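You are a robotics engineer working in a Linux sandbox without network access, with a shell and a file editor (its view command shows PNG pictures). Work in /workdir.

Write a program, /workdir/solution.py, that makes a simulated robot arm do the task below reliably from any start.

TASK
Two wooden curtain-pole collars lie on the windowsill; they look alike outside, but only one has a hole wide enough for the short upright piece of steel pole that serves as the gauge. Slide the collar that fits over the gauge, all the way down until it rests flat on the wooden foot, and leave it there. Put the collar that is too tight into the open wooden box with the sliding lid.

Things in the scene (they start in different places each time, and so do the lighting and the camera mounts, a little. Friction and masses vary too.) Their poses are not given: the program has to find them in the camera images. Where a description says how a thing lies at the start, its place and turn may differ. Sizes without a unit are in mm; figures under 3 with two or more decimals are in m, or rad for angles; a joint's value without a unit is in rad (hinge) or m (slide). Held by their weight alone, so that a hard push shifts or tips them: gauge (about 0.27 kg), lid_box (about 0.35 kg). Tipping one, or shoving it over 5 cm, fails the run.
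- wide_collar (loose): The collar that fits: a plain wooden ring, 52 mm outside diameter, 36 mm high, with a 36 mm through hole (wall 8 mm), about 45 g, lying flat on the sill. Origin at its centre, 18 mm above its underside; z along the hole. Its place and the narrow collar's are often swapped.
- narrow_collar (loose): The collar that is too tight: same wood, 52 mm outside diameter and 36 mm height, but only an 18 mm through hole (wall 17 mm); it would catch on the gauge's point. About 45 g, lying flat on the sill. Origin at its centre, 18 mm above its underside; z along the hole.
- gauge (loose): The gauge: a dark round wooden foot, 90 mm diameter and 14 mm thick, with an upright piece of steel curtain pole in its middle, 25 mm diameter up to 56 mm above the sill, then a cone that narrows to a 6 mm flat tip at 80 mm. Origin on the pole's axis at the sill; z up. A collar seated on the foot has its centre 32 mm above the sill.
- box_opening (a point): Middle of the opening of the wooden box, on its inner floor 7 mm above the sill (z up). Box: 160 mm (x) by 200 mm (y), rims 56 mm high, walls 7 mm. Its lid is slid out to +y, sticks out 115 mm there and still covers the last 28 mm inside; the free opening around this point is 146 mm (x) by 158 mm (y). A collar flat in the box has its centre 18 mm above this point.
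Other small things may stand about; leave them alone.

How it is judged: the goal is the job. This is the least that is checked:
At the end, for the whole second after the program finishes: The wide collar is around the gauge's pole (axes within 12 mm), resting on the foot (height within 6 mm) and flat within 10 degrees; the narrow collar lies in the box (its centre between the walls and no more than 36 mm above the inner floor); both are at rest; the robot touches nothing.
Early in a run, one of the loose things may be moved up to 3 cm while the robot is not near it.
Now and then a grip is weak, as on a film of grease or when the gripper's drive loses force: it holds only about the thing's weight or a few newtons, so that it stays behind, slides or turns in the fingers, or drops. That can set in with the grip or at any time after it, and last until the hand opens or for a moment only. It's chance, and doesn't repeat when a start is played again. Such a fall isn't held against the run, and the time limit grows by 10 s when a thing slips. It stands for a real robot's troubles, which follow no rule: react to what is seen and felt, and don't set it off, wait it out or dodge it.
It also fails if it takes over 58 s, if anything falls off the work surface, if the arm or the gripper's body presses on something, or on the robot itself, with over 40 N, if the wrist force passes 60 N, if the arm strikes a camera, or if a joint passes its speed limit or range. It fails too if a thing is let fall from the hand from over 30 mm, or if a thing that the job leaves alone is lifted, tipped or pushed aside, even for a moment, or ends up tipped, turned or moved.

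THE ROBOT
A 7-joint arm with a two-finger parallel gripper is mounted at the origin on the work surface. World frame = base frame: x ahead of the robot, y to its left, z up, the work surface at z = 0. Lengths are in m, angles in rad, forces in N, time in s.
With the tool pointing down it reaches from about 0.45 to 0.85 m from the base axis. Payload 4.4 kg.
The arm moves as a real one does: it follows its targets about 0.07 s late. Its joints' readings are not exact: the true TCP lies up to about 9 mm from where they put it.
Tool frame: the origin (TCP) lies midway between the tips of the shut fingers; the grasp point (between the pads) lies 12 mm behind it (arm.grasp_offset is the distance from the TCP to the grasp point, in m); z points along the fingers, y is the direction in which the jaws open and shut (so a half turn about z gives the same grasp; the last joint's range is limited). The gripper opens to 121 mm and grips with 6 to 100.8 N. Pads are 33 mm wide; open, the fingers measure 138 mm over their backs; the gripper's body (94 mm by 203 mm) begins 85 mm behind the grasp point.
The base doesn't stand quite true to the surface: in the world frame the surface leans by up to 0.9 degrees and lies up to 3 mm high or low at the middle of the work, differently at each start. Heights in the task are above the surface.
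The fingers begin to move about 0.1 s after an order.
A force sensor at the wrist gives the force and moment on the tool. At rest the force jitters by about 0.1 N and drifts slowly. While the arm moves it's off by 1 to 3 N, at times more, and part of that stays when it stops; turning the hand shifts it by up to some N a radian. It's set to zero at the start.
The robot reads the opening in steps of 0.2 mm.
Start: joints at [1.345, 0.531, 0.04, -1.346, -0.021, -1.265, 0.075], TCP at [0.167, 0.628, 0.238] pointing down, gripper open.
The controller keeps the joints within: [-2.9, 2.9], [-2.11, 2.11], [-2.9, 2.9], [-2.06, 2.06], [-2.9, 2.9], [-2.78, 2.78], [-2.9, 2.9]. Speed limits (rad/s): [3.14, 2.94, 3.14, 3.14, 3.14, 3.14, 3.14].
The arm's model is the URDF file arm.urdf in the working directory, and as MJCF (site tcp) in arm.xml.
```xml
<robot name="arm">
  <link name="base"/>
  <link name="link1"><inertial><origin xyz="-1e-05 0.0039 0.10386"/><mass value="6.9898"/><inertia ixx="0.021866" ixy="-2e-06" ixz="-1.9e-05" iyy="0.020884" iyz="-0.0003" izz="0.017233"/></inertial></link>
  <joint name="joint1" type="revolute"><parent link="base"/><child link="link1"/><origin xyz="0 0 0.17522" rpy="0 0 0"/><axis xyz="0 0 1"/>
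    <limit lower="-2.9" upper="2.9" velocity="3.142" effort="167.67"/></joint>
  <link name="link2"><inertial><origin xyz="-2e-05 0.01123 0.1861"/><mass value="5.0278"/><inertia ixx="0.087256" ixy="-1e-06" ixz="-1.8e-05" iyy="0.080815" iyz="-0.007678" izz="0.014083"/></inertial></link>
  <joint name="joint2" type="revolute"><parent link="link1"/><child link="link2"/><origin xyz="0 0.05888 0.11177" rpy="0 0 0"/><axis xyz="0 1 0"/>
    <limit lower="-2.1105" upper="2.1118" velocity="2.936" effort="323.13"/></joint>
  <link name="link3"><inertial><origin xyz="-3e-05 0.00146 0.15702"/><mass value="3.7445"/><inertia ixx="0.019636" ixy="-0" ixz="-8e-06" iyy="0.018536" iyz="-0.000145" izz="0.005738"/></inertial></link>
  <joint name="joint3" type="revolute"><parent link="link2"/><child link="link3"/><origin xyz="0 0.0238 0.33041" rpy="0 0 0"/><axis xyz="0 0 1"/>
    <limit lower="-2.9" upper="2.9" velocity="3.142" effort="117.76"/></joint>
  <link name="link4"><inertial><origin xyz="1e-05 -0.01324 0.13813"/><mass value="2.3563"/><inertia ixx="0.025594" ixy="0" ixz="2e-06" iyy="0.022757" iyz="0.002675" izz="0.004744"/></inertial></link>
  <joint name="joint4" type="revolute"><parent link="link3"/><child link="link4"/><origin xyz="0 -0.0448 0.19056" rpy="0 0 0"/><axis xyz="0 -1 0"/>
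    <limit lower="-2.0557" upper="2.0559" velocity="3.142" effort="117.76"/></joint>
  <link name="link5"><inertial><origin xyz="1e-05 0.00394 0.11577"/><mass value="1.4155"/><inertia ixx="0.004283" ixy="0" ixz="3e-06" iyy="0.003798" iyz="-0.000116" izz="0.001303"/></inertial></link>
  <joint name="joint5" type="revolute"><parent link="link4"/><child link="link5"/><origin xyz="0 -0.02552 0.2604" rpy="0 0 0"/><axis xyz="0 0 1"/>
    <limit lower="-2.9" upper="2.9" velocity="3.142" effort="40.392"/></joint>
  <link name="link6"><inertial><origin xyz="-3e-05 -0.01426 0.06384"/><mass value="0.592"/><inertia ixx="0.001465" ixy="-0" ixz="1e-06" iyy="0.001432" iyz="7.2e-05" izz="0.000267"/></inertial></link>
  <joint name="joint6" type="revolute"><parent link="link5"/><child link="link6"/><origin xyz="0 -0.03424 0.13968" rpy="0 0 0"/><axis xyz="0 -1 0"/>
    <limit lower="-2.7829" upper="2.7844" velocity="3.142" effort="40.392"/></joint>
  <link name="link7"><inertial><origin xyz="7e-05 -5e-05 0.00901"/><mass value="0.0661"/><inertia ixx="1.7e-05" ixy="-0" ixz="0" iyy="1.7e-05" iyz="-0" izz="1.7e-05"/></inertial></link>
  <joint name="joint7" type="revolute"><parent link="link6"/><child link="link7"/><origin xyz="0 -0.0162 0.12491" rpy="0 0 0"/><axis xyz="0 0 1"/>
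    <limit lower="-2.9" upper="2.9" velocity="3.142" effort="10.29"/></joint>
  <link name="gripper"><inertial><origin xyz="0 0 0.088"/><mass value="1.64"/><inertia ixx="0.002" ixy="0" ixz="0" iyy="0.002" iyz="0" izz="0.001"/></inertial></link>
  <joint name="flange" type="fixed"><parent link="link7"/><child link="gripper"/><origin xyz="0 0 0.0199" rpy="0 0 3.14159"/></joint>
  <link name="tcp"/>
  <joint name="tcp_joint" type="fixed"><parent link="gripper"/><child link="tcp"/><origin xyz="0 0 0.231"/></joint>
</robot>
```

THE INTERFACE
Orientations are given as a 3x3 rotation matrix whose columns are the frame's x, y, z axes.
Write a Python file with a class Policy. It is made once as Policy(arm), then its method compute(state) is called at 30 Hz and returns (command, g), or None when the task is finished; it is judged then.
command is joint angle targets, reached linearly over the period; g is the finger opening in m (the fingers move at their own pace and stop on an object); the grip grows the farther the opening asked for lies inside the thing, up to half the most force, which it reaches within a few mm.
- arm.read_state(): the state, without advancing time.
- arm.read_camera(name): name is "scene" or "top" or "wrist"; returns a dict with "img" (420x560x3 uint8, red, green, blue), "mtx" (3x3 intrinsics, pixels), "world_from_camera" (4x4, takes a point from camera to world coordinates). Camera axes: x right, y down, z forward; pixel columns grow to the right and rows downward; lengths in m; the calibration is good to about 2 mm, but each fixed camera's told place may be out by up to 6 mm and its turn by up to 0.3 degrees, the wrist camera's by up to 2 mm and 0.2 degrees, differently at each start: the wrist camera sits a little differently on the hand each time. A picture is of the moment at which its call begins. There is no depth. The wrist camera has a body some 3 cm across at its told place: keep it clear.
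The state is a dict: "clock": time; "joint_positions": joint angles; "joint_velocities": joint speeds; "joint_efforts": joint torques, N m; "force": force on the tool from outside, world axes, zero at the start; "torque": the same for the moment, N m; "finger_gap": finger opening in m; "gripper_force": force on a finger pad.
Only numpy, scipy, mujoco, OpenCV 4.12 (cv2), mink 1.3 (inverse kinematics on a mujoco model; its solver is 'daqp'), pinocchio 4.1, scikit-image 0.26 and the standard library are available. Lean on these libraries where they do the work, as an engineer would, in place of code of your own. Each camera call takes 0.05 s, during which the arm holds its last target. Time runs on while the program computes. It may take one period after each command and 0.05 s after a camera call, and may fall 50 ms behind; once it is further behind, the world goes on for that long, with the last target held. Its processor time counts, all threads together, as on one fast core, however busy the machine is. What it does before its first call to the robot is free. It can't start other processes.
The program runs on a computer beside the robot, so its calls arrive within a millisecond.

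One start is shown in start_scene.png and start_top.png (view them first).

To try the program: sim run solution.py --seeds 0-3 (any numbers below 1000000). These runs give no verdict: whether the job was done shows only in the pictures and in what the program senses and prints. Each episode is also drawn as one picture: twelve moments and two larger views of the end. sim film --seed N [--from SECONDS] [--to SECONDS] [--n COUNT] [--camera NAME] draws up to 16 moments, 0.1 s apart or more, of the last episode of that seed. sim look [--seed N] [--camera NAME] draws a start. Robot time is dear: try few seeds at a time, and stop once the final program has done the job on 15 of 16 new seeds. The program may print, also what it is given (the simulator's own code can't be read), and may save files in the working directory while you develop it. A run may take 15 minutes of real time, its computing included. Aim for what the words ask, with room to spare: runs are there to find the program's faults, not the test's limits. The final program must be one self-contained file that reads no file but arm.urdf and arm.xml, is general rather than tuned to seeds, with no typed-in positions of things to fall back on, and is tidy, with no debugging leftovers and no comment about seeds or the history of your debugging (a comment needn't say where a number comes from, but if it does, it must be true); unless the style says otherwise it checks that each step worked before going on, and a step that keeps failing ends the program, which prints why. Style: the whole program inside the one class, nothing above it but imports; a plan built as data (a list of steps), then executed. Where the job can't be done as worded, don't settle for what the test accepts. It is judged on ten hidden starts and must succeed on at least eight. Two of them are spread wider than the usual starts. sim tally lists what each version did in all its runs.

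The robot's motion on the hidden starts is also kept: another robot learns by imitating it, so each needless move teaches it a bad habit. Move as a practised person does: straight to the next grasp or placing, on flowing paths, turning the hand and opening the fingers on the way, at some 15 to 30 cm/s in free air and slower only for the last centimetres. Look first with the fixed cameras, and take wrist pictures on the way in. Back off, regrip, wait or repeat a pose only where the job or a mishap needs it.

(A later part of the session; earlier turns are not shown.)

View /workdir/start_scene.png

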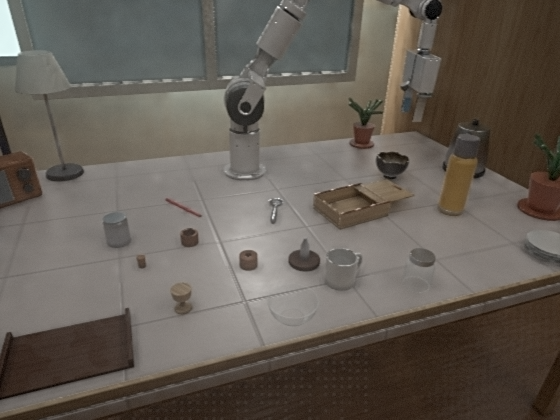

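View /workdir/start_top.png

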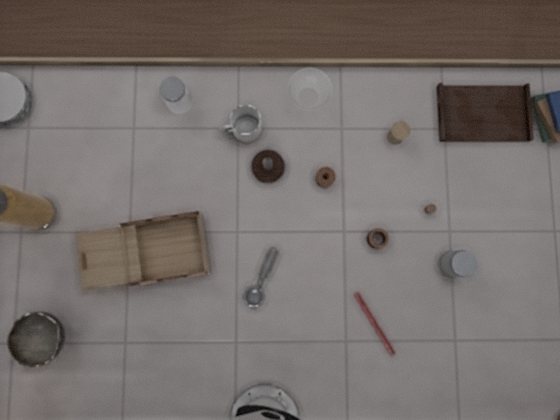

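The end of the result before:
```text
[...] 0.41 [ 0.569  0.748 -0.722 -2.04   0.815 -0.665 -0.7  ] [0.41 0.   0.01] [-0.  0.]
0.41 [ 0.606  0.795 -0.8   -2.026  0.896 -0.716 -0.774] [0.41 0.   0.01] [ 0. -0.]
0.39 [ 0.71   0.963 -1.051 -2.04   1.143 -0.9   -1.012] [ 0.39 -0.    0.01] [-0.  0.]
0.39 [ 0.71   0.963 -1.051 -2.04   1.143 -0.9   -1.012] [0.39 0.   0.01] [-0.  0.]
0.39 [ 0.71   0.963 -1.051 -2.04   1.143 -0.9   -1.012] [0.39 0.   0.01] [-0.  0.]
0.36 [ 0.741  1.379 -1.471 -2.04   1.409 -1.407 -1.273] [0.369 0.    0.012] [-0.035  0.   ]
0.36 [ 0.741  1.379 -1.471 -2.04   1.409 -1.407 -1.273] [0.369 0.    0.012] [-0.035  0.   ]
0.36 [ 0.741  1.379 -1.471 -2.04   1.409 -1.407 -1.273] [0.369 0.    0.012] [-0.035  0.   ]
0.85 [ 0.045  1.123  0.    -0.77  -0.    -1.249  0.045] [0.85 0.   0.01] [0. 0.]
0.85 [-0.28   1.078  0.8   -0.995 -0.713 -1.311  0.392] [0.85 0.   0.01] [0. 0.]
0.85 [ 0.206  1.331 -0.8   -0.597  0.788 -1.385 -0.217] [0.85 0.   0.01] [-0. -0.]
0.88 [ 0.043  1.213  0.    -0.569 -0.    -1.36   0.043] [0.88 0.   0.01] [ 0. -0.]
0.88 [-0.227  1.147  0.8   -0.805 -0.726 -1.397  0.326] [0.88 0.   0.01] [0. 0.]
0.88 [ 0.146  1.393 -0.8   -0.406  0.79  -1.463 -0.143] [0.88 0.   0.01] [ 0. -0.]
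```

```bash
cd /workdir; cat > dev/probe.py <<'E'
import numpy as np, pickle, glob, cv2, mujoco, mink
from scipy.spatial.transform import Rotation
from skimage.measure import regionprops,label
class Policy:
    def __init__(self, arm):
        self.arm=arm
        self.model=mujoco.MjModel.from_xml_path('arm.xml')
        self.cfg=mink.Configuration(self.model)
        self.hand=mink.FrameTask('tcp','site',1.0,0.5,lm_damping=1e-3)
        self.post=mink.PostureTask(self.model,cost=[0,0,0.05,0,0,0,0])
        self.lim=[mink.ConfigurationLimit(self.model,min_distance_from_limits=0.03)]
        self.strokes=[];self.t=0;self.g=0.121;self.log=[];self.shots=[]
        self.script=self.run()
    def pose(self):
        p=self.goal.copy()
        for t0,T,d in self.strokes:
            s=np.clip((self.t-t0)/T,0,1);p-=d*(1-s**3*(10-15*s+6*s*s))
        return p
    def go(self,T,**kw):
        n=self.goal.copy()
        for k,v in kw.items(): n['xyzae'.index(k)]=v
        self.strokes.append((self.t,T,n-self.goal));self.goal=n
    def wait(self,T,every=0,tag=''):
        for i in range(int(T*30)):
            if every and i%every==every-1: self.shot(tag)
            yield
    def shot(self,tag,n='wrist'):
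        s=self.arm.read_state();c=self.arm.read_camera(n);c['state']=s;c['tag']=tag;c['name']=n;self.shots.append(c);return c
    def run(self):
        self.cfg.update(self.s['joint_positions'])
        T=self.cfg.get_transform_frame_to_world('tcp','site').as_matrix()
        self.goal=np.r_[T[:3,3],np.arctan2(T[1,0],T[0,0]),self.cfg.q[2]]
        c=self.shot('start','top')
        P=c['mtx']@np.linalg.inv(c['world_from_camera'])[:3]
        im=cv2.warpPerspective(c['img'],P@np.array([[0,-.002,1.0],[-.002,0,0.7],[0,0,.022],[0,0,1]]),(700,450),flags=17)
        f=np.log(cv2.GaussianBlur(im.astype(np.float32),(0,0),1)+4);f-=np.median(f[100:350].reshape(-1,3),0)
        rg=f[...,0]-f[...,1]; gb=f[...,1]-f[...,2];col=[]
        for r in regionprops(label((rg>0.07)&(gb>0))):
            x,y=1-r.centroid[0]*.002,.7-r.centroid[1]*.002
            if x<0.7 and y<.2 and r.eccentricity<.85:
                if 400<r.area_filled<900: col.append((r.area/r.area_filled,x,y))
                if 1100<r.area_filled<1900: G=(x,y)
        col.sort();print(col,G)
        _,x,y=col[0]
        self.go(1.5,x=.45,y=.35,z=.2,a=.7,e=-.3);yield from self.wait(.8);self.go(3,x=x,y=y,z=.12,a=0,e=-.6);self.g=.085
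        yield from self.wait(3.2,15,'in');self.shot('hover')
        self.go(.8,z=.06);yield from self.wait(1.1);self.shot('low');self.shot('low','scene')
        self.go(.8,z=.018);yield from self.wait(1.1);self.shot('down')
        for g in (.052,.051,.050,.049,.048,.046,.04):
            self.g=g;yield from self.wait(.7 if g==.052 else .3);print(g,self.s['finger_gap'],self.s['gripper_force'],self.s['force'])
        self.shot('grip')
        self.go(.8,z=.13);yield from self.wait(.6);self.go(1.5,x=G[0],y=G[1]);yield from self.wait(1.8,12,'carry');self.shot('above');self.shot('above','scene');self.shot('above','top')
        self.go(1.5,x=x,y=y);yield from self.wait(1.3);self.go(.8,z=.026);yield from self.wait(1.)
        f0=self.s['force'].copy()
        for i in range(40):
            self.goal[2]-=.0005;yield
            if self.s['force'][2]-f0[2]>4:break
        yield from self.wait(.4);self.g=.08;yield from self.wait(.4);self.go(.8,z=.13);yield from self.wait(.6)
        _,x,y=col[1];self.go(1.5,x=x,y=y);yield from self.wait(1.7);self.shot('hover2');self.go(.6,z=.06);yield from self.wait(.8);self.shot('low2')
        pickle.dump((self.log,self.shots),open('data/probe_%d.pkl'%len(glob.glob('data/probe*')),'wb'))
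    def compute(self, s):
        self.s=s
        try: next(self.script)
        except StopIteration: return None
        self.t+=1/30;p=self.pose()
        R=Rotation.from_euler('ZX',[p[3],np.pi]).as_matrix()
        self.hand.set_target(mink.SE3.from_rotation_and_translation(mink.SO3.from_matrix(R),p[:3]))
        q=self.cfg.q.copy();q[2]=p[4];self.post.set_target(q)
        for _ in range(3): self.cfg.integrate_inplace(mink.solve_ik(self.cfg,[self.hand,self.post],1.,'daqp',1e-6,limits=self.lim),1.)
        self.log.append((s,self.cfg.q.copy(),p,self.g))
        return self.cfg.q.copy(),self.g
E
time sim run dev/probe.py --seeds 0,6 || time sim run dev/probe.py --seeds 0-1; ls pics data
```

```text
seed 0: ran (20.25 s)
  peaks (forces smoothed over 0.04 s; joint_speed as a share of its limit): {'wrist_N': 16.32, 'joint_speed': 0.24}
  printed:
    [(np.float64(0.9120370370370371), np.float64(0.5344839255499154), np.float64(-0.3084060913705584)), (np.float64(1.0), np.float64(0.3782710280373832), np.float64(-0.1975327102803739))] (np.float64(0.5141684782608695), np.float64(-0.1452771739130435))
    0.052 0.052272 14.312613647075523 [ 0.60635791 -0.69056804  0.36995537]
    0.051 0.051788 37.88177877548151 [ 0.38876696 -0.7225309   0.25906394]
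    0.05 0.051788 50.386991256382316 [ 0.57042841 -0.57001893  0.33359032]
    0.049 0.051788 50.38688203843776 [ 0.43460541 -0.77249265  0.65986409]
    0.048 0.051788 50.38684655504767 [ 0.57750183 -0.83585473  0.35665134]
    0.046 0.051788 50.386835167882964 [ 0.37771309 -0.6250596   0.49686592]
    0.04 0.051788 50.386936133145355 [ 0.45495963 -0.69056298  0.53119323]
seed 6: ran (20.28 s)
  peaks (forces smoothed over 0.04 s; joint_speed as a share of its limit): {'wrist_N': 21.69, 'joint_speed': 0.17}
  printed:
    [(np.float64(0.8516579406631762), np.float64(0.6107008196721311), np.float64(-0.09415573770491803)), (np.float64(1.0), np.float64(0.46817102966841184), np.float64(-0.1994520069808029))] (np.float64(0.459327615780446), np.float64(-0.02884562607204122))
    0.052 0.052272 15.450809287631273 [ 0.02951024 -0.51084619 -0.14015022]
    0.051 0.05203 39.372112727724016 [ 0.2182607  -0.63663784  0.04677177]
    0.05 0.051788 50.38679775665514 [ 0.13550448 -0.54808287  0.19196366]
    0.049 0.051788 50.38691039197147 [ 0.11601364 -0.69326738  0.04911906]
    0.048 0.051788 50.38664034451358 [ 0.19878576 -0.47589761  0.08065545]
    0.046 0.051788 50.38678621407598 [ 0.20972417 -0.38794556  0.04959658]
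    0.04 0.051788 50.38703553727828 [ 0.22267939 -0.44184147  0.0348526 ]
seed 0 drawn, picture: /workdir/pics/film_27_0.png
seed 6 drawn, picture: /workdir/pics/film_27_6.png
2 run
data:
probe_0.pkl
probe_1.pkl
start_000.pkl
start_001.pkl
start_002.pkl
start_003.pkl
start_004.pkl
start_005.pkl
start_006.pkl
start_007.pkl
start_008.pkl
start_009.pkl
start_010.pkl
start_011.pkl
start_012.pkl
start_013.pkl
start_014.pkl
start_015.pkl
start_016.pkl
start_017.pkl
start_018.pkl
start_019.pkl
start_020.pkl
start_021.pkl
start_022.pkl
start_023.pkl
start_024.pkl

pics:
f.png
film_27_0.png
film_27_6.png
look_1.png
look_2.png
look_3.png
look_4.png
m_top0.png
m_top1.png
z.png
z2.png

real	0m18.622s
user	0m0.029s
sys	0m0.005s
```

```bash
cd /workdir; cat > dev/pm.py <<'E'
import pickle,cv2,numpy as np
import matplotlib; matplotlib.use('Agg'); import matplotlib.pyplot as plt
E
python3 dev/pm.py; cat > dev/pm.py <<'E'
import pickle,cv2,numpy as np
np.set_printoptions(precision=4,suppress=True,linewidth=200)
for k in (0,1):
    log,shots=pickle.load(open('data/probe_%d.pkl'%k,'rb'))
    ims=[cv2.putText(s['img'][...,::-1].copy(),'%s %.1f'%(s['tag'],s['state']['clock']),(5,410),0,.6,(0,255,0)) for s in shots[3:]]
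    while len(ims)%4: ims.append(ims[0]*0)
    cv2.imwrite('pics/p%d.png'%k,np.vstack([np.hstack(ims[i:i+4]) for i in range(0,len(ims),4)]))
log,shots=pickle.load(open('data/probe_0.pkl','rb'))
for s,q,p,g in log[48:75]: print('%.3f %.4f %.4f %.3f'%(s['clock'],q[0],s['joint_positions'][0],s['joint_velocities'][0]),s['force'])
for s,q,p,g in log:
    if 14.3<s['clock']<16.8: print('%.3f %.4f'%(s['clock'],p[2]),s['force'],g,s['finger_gap'],round(s['gripper_force'],1))
E
python3 dev/pm.py
```

View /workdir/pics/p0.png

View /workdir/pics/film_27_6.png

```text
1.700 0.8515 0.8723 -0.198 [-0.4239  0.3576 -0.1961]
1.733 0.8432 0.8654 -0.213 [-0.2347  0.684   0.2772]
1.767 0.8344 0.8581 -0.231 [-0.1807  0.7045  0.1197]
1.800 0.8252 0.8501 -0.246 [-0.0463  0.8081 -0.0498]
1.833 0.8155 0.8417 -0.263 [-0.2723  0.3297 -0.1847]
1.867 0.8053 0.8326 -0.279 [-0.3911  0.2974  0.2608]
1.950 0.7946 0.8138 -0.130 [ 0.568  -2.6266 -0.377 ]
1.983 0.7835 0.8088 -0.180 [-0.7923  1.3399  0.4458]
2.017 0.7720 0.8016 -0.251 [-0.5729  3.0011  0.0916]
2.050 0.7600 0.7924 -0.305 [-0.9813  2.4727 -0.0542]
2.083 0.7476 0.7816 -0.338 [-0.8026  1.5814  0.0745]
2.117 0.7349 0.7700 -0.361 [-0.3478  0.4665 -0.3562]
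2.150 0.7217 0.7577 -0.376 [ 0.1636  0.4225 -0.0849]
2.183 0.7083 0.7450 -0.386 [ 0.4922  0.1343 -0.9853]
2.217 0.6945 0.7319 -0.398 [ 0.8671 -0.0142 -0.776 ]
2.250 0.6804 0.7185 -0.406 [-0.1398 -0.3826 -0.0175]
2.283 0.6661 0.7048 -0.415 [0.2532 0.1328 0.4679]
2.317 0.6516 0.6909 -0.422 [ 0.3969 -0.0127  0.0392]
2.350 0.6368 0.6767 -0.428 [-0.0195  0.4614  0.2869]
2.383 0.6220 0.6622 -0.437 [-0.013   0.5015 -0.0284]
2.417 0.6070 0.6476 -0.441 [ 0.509   0.149  -0.4681]
2.500 0.5920 0.6190 -0.186 [ 0.9049 -4.4181  0.0216]
2.533 0.5769 0.6119 -0.252 [-0.7353  1.4061  0.7148]
2.567 0.5618 0.6019 -0.348 [-0.5425  3.0923  0.9466]
2.600 0.5468 0.5891 -0.411 [-0.2754  2.0728  0.9757]
2.633 0.5319 0.5748 -0.445 [0.1979 1.1764 0.9054]
2.667 0.5170 0.5597 -0.459 [0.4847 0.5206 0.4826]
14.317 0.0260 [ 0.1493 -0.3116 -0.2859] 0.04 0.051788 50.4
14.350 0.0255 [ 0.259  -0.5389 -0.0521] 0.04 0.051788 50.4
14.383 0.0250 [-0.014  -0.3417 -0.0306] 0.04 0.051788 50.4
14.417 0.0245 [-0.1378 -0.2258 -0.7685] 0.04 0.051788 50.4
14.450 0.0240 [ 0.1083 -0.1397 -0.1425] 0.04 0.051788 50.4
14.483 0.0235 [ 0.4034 -0.3507 -0.0763] 0.04 0.051788 50.4
14.517 0.0230 [ 0.1479 -0.3389 -0.0411] 0.04 0.051788 50.4
14.550 0.0225 [ 0.1734 -0.4898 -0.1344] 0.04 0.051788 50.4
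14.583 0.0220 [ 0.4274 -0.4515 -0.218 ] 0.04 0.051788 50.4
14.617 0.0215 [ 0.0279 -0.4201 -0.4359] 0.04 0.051788 50.4
14.650 0.0210 [ 0.186  -0.5506 -0.2173] 0.04 0.051788 50.4
14.683 0.0205 [ 0.3247 -0.7016 -0.1566] 0.04 0.051788 50.4
14.717 0.0200 [ 0.4116 -0.4668 -0.4676] 0.04 0.051788 50.4
14.750 0.0195 [-0.0228 -0.5115 -0.2899] 0.04 0.051788 50.4
14.783 0.0190 [-0.0281 -0.322  -0.339 ] 0.04 0.051788 50.4
14.817 0.0185 [-0.0134 -0.5482 -0.2572] 0.04 0.051788 50.4
14.850 0.0180 [ 0.0714 -0.4794 -0.2256] 0.04 0.051788 50.4
14.883 0.0175 [ 0.2592 -0.4287 -0.1445] 0.04 0.051788 50.4
14.917 0.0170 [-0.0314 -0.6248 -0.2601] 0.04 0.051788 50.4
14.950 0.0165 [ 0.0889 -0.6507 -0.3422] 0.04 0.051788 50.4
14.983 0.0165 [-2.4242  1.8459 25.1438] 0.04 0.051788 50.4
15.017 0.0165 [-3.2045  2.379  22.7487] 0.04 0.051788 50.4
15.050 0.0165 [-3.5115  1.629  21.6461] 0.04 0.051788 50.4
15.083 0.0165 [-3.4974  1.7488 21.6401] 0.04 0.051788 50.4
15.117 0.0165 [-3.4415  1.6882 21.4667] 0.04 0.051788 50.4
15.150 0.0165 [-3.4443  1.6828 21.5346] 0.04 0.051788 50.4
15.183 0.0165 [-3.5055  1.7104 21.3852] 0.04 0.051788 50.4
15.217 0.0165 [-3.302   1.6509 21.4957] 0.04 0.051788 50.4
15.250 0.0165 [-3.4256  1.6443 21.5475] 0.04 0.051788 50.4
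15.283 0.0165 [-3.5012  1.8702 21.5198] 0.04 0.051788 50.4
15.317 0.0165 [-3.3713  1.7194 21.5919] 0.04 0.051788 50.4
15.350 0.0165 [-3.517   1.6908 21.5994] 0.04 0.051788 50.4
15.383 0.0165 [-3.521   1.8994 21.4284] 0.08 0.051788 50.4
15.417 0.0165 [-3.5013  1.7952 21.5521] 0.08 0.051788 50.4
15.450 0.0165 [-3.5642  1.6632 21.4765] 0.08 0.051788 50.4
15.483 0.0165 [-3.5909  1.7953 21.4912] 0.08 0.051788 50.4
15.517 0.0165 [ 0.1272 -0.9693 -1.8312] 0.08 0.053724 0.0
15.550 0.0165 [ 0.3759 -0.5133 -0.2191] 0.08 0.057354 0.0
15.583 0.0165 [ 0.2284 -0.2721  0.4454] 0.08 0.061952 0.0
15.617 0.0165 [-0.0045 -0.4234  0.0797] 0.08 0.067034 0.0
15.650 0.0165 [ 0.015  -0.4151  0.103 ] 0.08 0.072358 0.0
15.683 0.0165 [ 0.3586 -0.3463  0.0823] 0.08 0.07623 0.0
15.717 0.0165 [ 0.198  -0.0704  0.2255] 0.08 0.078166 0.0
15.750 0.0165 [ 0.1912 -0.4785  0.196 ] 0.08 0.079134 0.0
15.783 0.0166 [ 0.3346 -0.3553  0.0678] 0.08 0.079618 0.0
15.817 0.0171 [ 0.0755 -0.1785  0.0538] 0.08 0.07986 0.0
15.850 0.0183 [ 0.2879 -0.3546  0.2882] 0.08 0.07986 0.0
15.883 0.0205 [ 0.4432 -0.4118  0.0173] 0.08 0.07986 0.0
15.917 0.0238 [ 0.9045 -0.3578 -0.834 ] 0.08 0.07986 0.0
15.950 0.0282 [ 0.3922 -0.4912 -1.4077] 0.08 0.080102 0.0
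15.983 0.0338 [ 0.3534 -0.2973 -2.1021] 0.08 0.080102 0.0
16.017 0.0403 [-0.5508 -0.6392 -2.0168] 0.08 0.080102 0.0
16.050 0.0477 [-0.3738 -0.2733 -1.8255] 0.08 0.080102 0.0
16.083 0.0558 [-0.0811 -0.2937 -1.4694] 0.08 0.080102 0.0
16.117 0.0644 [-0.3084 -0.7052 -0.697 ] 0.08 0.080102 0.0
16.150 0.0732 [-0.3646 -0.5929 -0.8727] 0.08 0.080102 0.0
16.183 0.0821 [ 0.5972 -1.1083 -0.6305] 0.08 0.080102 0.0
16.217 0.0907 [ 0.1308 -0.8381  0.5941] 0.08 0.080102 0.0
16.250 0.0988 [ 0.387  -0.8388  0.1312] 0.08 0.080102 0.0
16.283 0.1062 [ 0.1939 -1.2802 -0.0562] 0.08 0.080102 0.0
16.317 0.1127 [ 0.3672 -1.2469  0.0287] 0.08 0.080102 0.0
16.350 0.1183 [ 0.0549 -0.3525  0.9329] 0.08 0.080102 0.0
16.383 0.1227 [ 0.3521 -0.5586  1.5889] 0.08 0.080102 0.0
16.417 0.1260 [ 0.8827 -0.1822  1.3435] 0.08 0.080102 0.0
16.450 0.1282 [ 0.527  -0.4041  2.1317] 0.08 0.080102 0.0
16.483 0.1294 [ 0.4315 -0.0634  1.9196] 0.08 0.080102 0.0
16.517 0.1299 [ 0.6765 -0.225   2.0515] 0.08 0.080102 0.0
16.550 0.1300 [ 0.935  -0.4089  1.8836] 0.08 0.080102 0.0
16.583 0.1300 [ 0.8217 -0.2312  0.8874] 0.08 0.080102 0.0
16.617 0.1300 [ 1.5043 -0.4235  0.4388] 0.08 0.080102 0.0
16.650 0.1300 [ 1.4996 -0.321   0.5106] 0.08 0.080102 0.0
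16.683 0.1300 [ 0.9322  0.204  -0.0855] 0.08 0.080102 0.0
16.717 0.1300 [ 1.2634 -0.1912  0.0013] 0.08 0.080102 0.0
16.750 0.1300 [ 1.2806 -0.1177 -0.6351] 0.08 0.080102 0.0
16.783 0.1300 [ 1.1074 -0.0329 -0.5697] 0.08 0.080102 0.0
Traceback (most recent call last):
  File "/workdir/dev/pm.py", line 2, in <module>
    import matplotlib; matplotlib.use('Agg'); import matplotlib.pyplot as plt
    ^^^^^^^^^^^^^^^^^
ModuleNotFoundError: No module named 'matplotlib'
```

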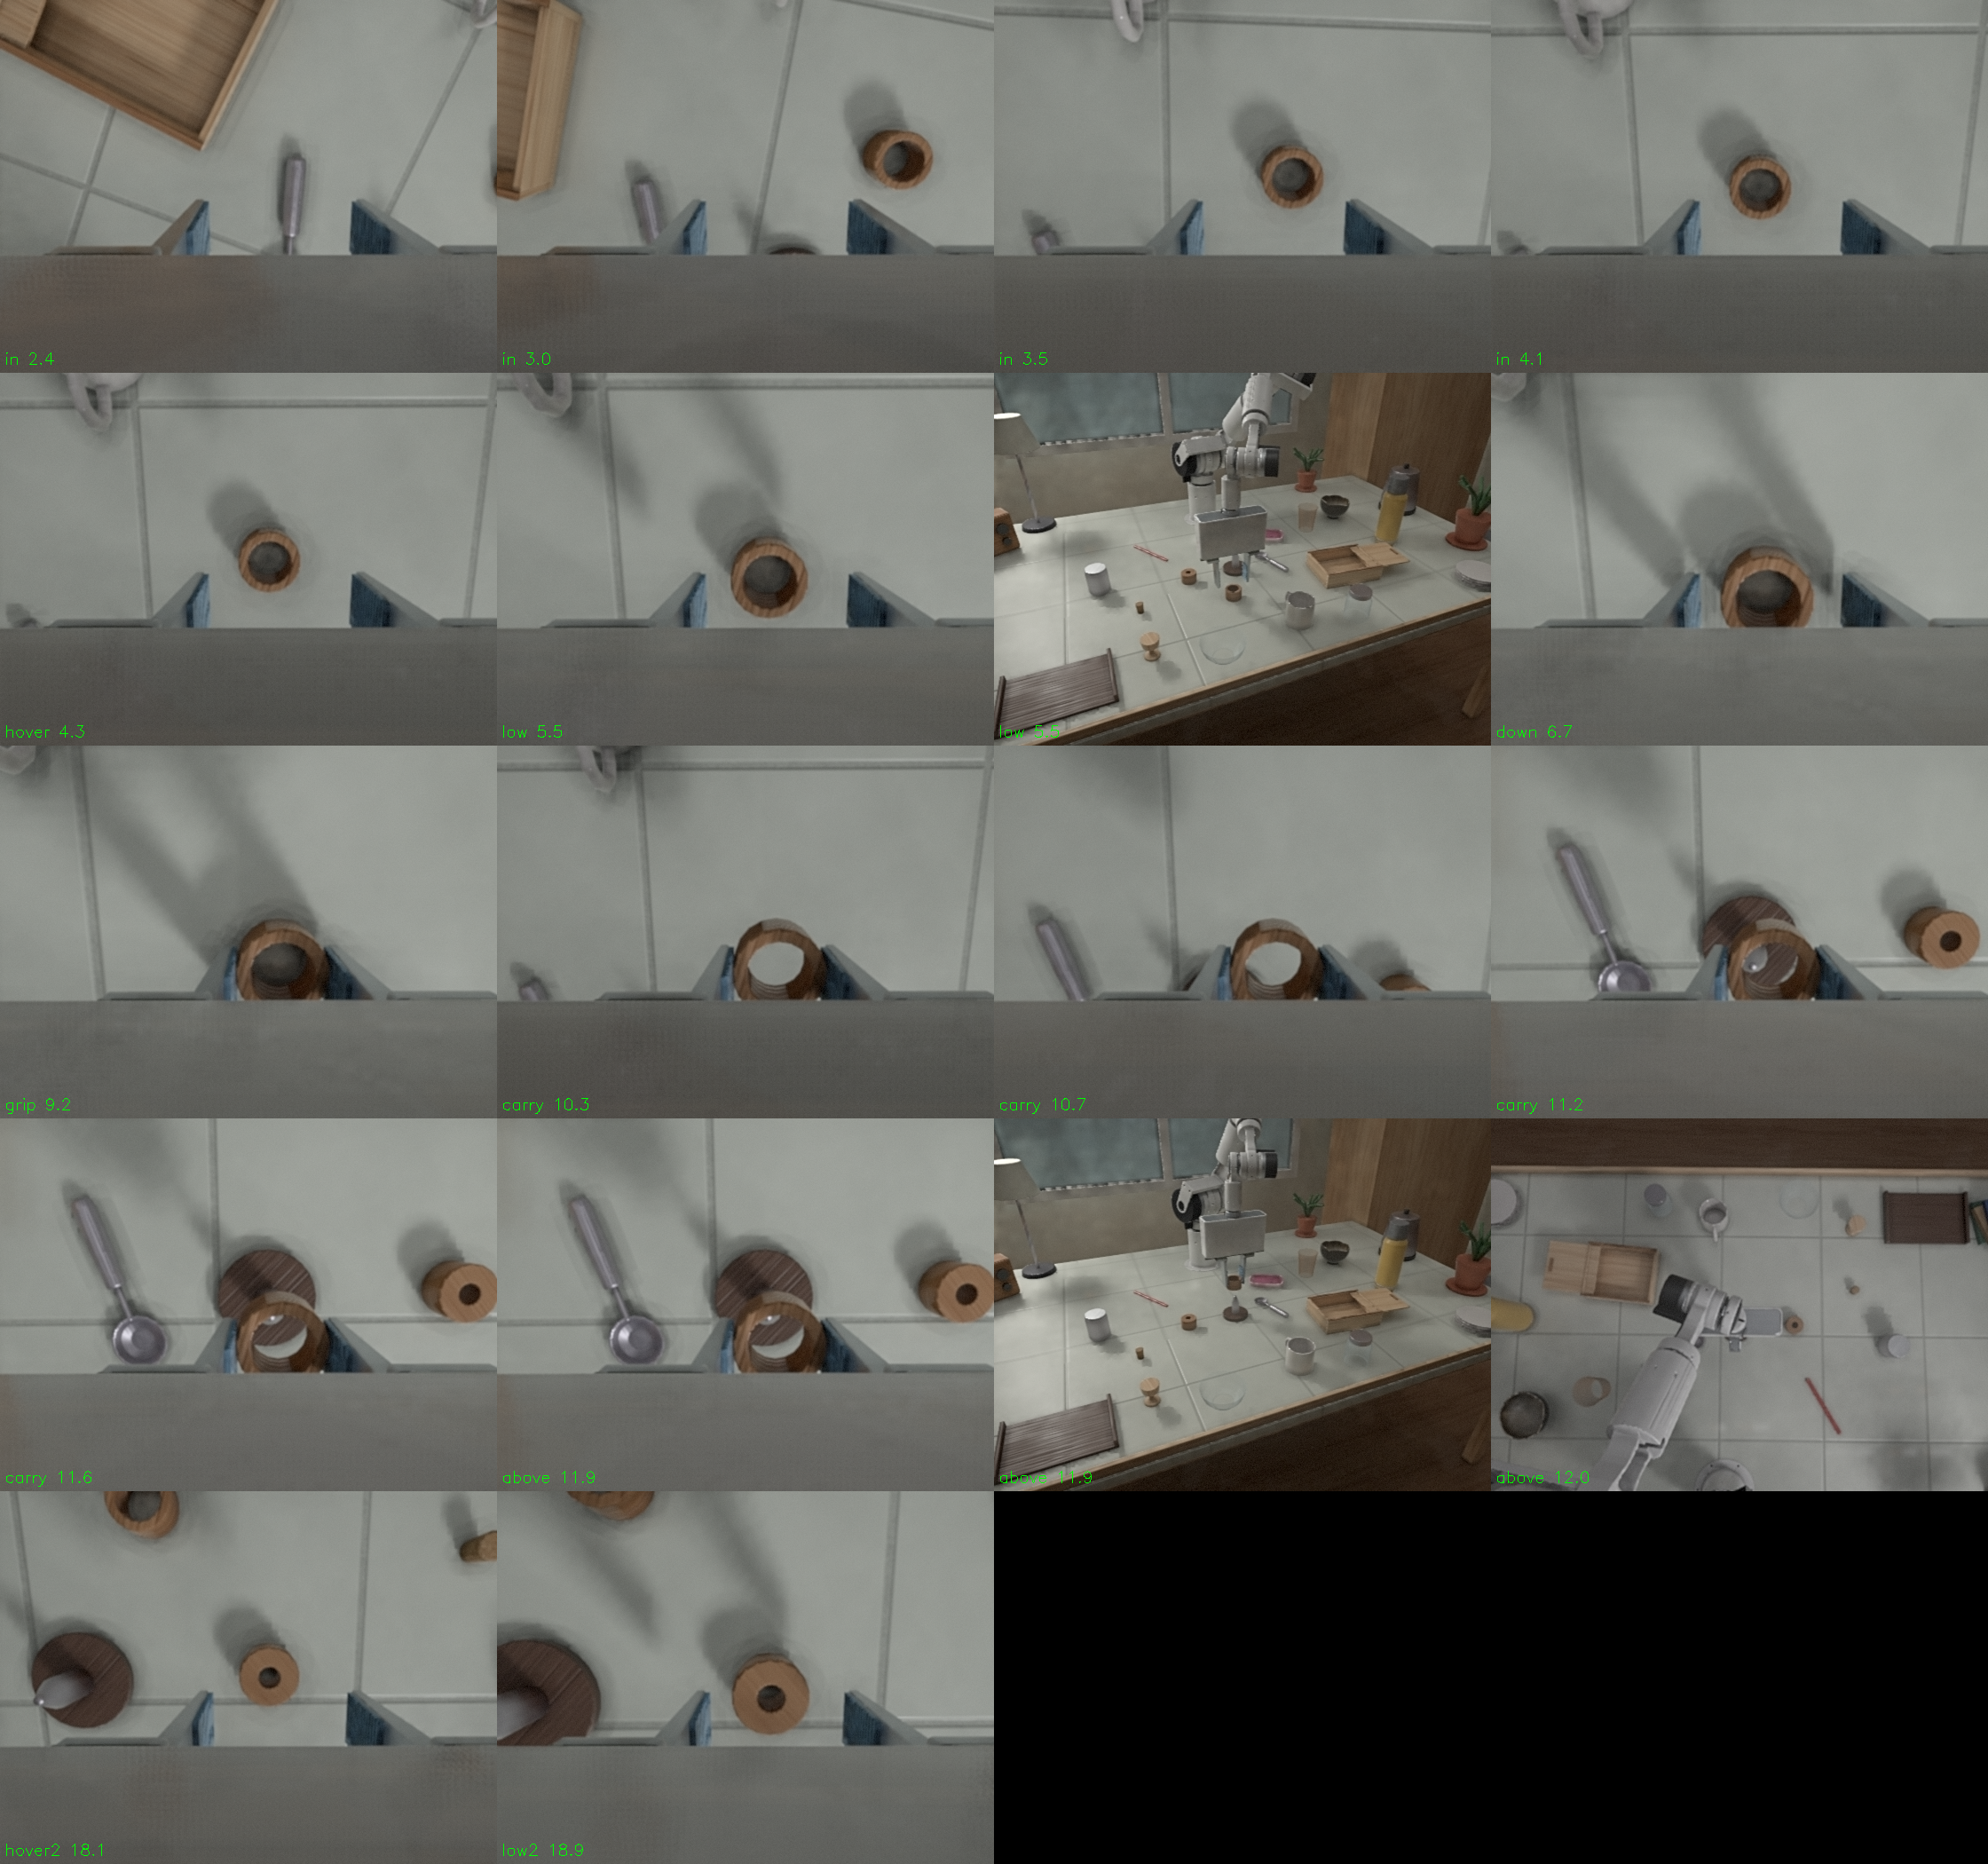

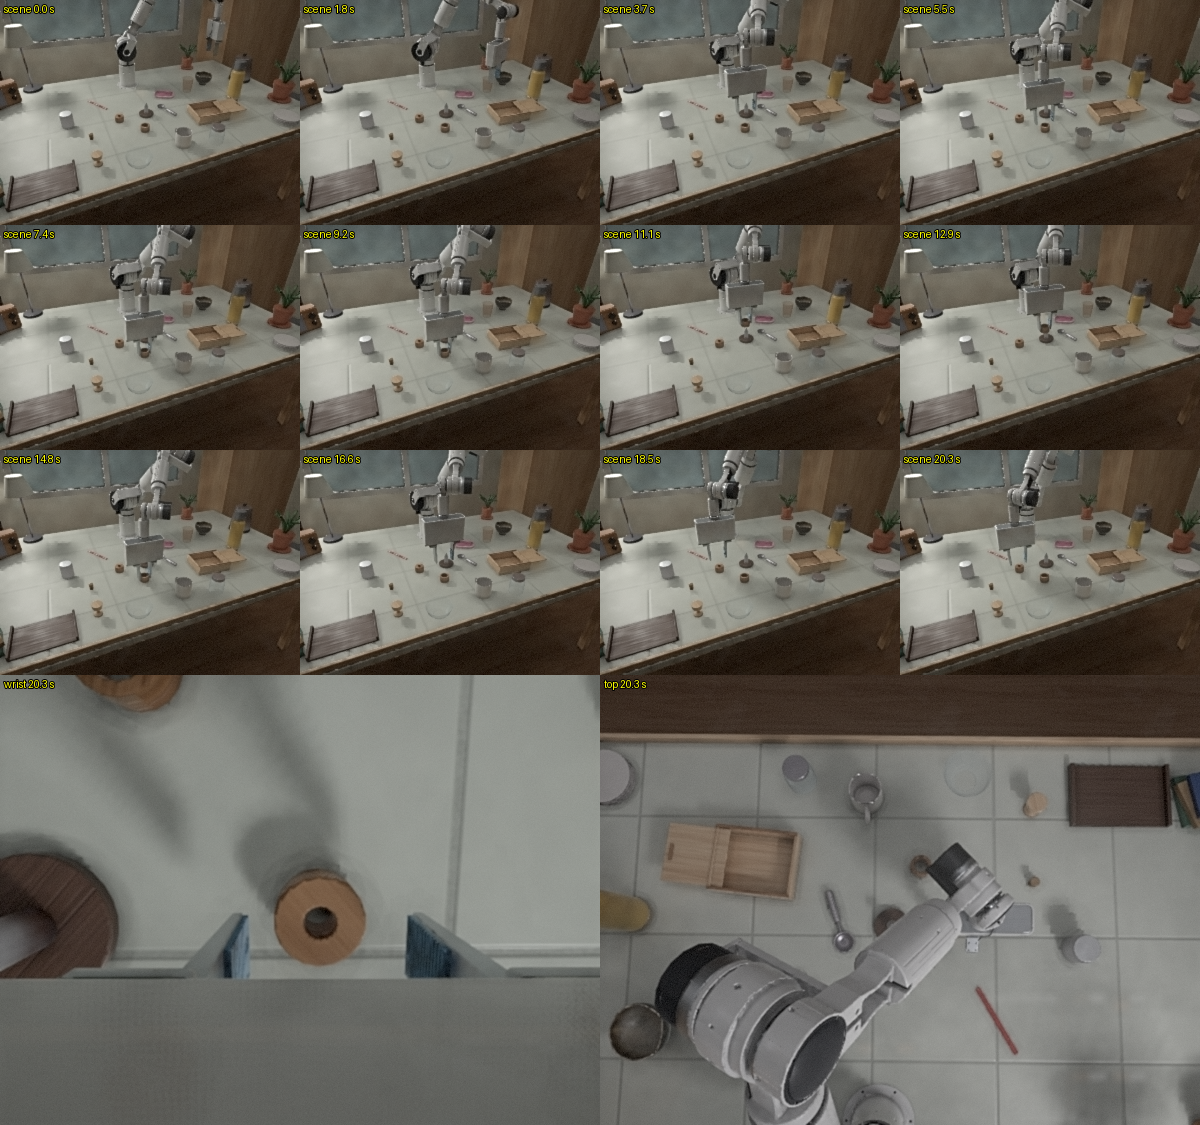

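```bash
cd /workdir; cat > dev/pm2.py <<'E'
import pickle,cv2,numpy as np,glob
np.set_printoptions(precision=3,suppress=True,linewidth=200)
ims=[]
for k in (0,1):
    log,shots=pickle.load(open('data/probe_%d.pkl'%k,'rb'))
    ims.append(np.hstack([cv2.resize(s['img'][130:310,220:400,::-1],None,fx=2.5,fy=2.5,interpolation=cv2.INTER_CUBIC) for s in shots if s['name']=='wrist' and s['tag'] in('low','grip','above','low2')]))
cv2.imwrite('pics/p.png',np.vstack(ims))
rows=[]
for f in sorted(glob.glob('data/start*')):
    d=pickle.load(open(f,'rb'));g=d['wrist']['img'][250:340,330:410,1].astype(float).mean(1);rows.append(250+np.argmax(abs(np.diff(g))))
print(rows)
# heights of tall clutter by triangulation (seed 17)
d=pickle.load(open('data/start_017.pkl','rb'))
P=[d[n]['mtx']@np.linalg.inv(d[n]['world_from_camera'])[:3] for n in('top','scene')]
for n,a,b in (('tin',(200+815/3,70+570/3),(70+(975-840)/3,140+234/3)),('mug',(200+168/3,70+105/3),(70+(1672-840)/3,140+322/3)),('egg',(200+713/3,70+163/3),(70+(1116-840)/3,140+462/3)),('cork',(200+697/3,70+427/3),(70+(1091-840)/3,140+327/3)),('tip',(200+327/3,70+258/3),(70+(1474-840)/3,140+284/3))):
    X=cv2.triangulatePoints(P[0],P[1],np.array(a),np.array(b))[:,0];print(n,X[:3]/X[3])
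cv2.imwrite('pics/s.png',cv2.resize(np.hstack([d['top']['img'],d['scene']['img']])[...,::-1],None,fx=1.7,fy=1.7))
E
python3 dev/pm2.py
```

View /workdir/pics/p.png

View /workdir/pics/s.png

```text
[np.int64(288), np.int64(288), np.int64(286), np.int64(284), np.int64(279), np.int64(276), np.int64(286), np.int64(284), np.int64(288), np.int64(285), np.int64(284), np.int64(286), np.int64(283), np.int64(283), np.int64(285), np.int64(287), np.int64(289), np.int64(281), np.int64(286), np.int64(290), np.int64(285), np.int64(282), np.int64(284), np.int64(287), np.int64(276)]
tin [ 0.385 -0.486  0.068]
mug [0.765 0.054 0.079]
egg [ 0.732 -0.413  0.046]
cork [ 0.506 -0.404  0.019]
tip [ 0.639 -0.08   0.071]
```

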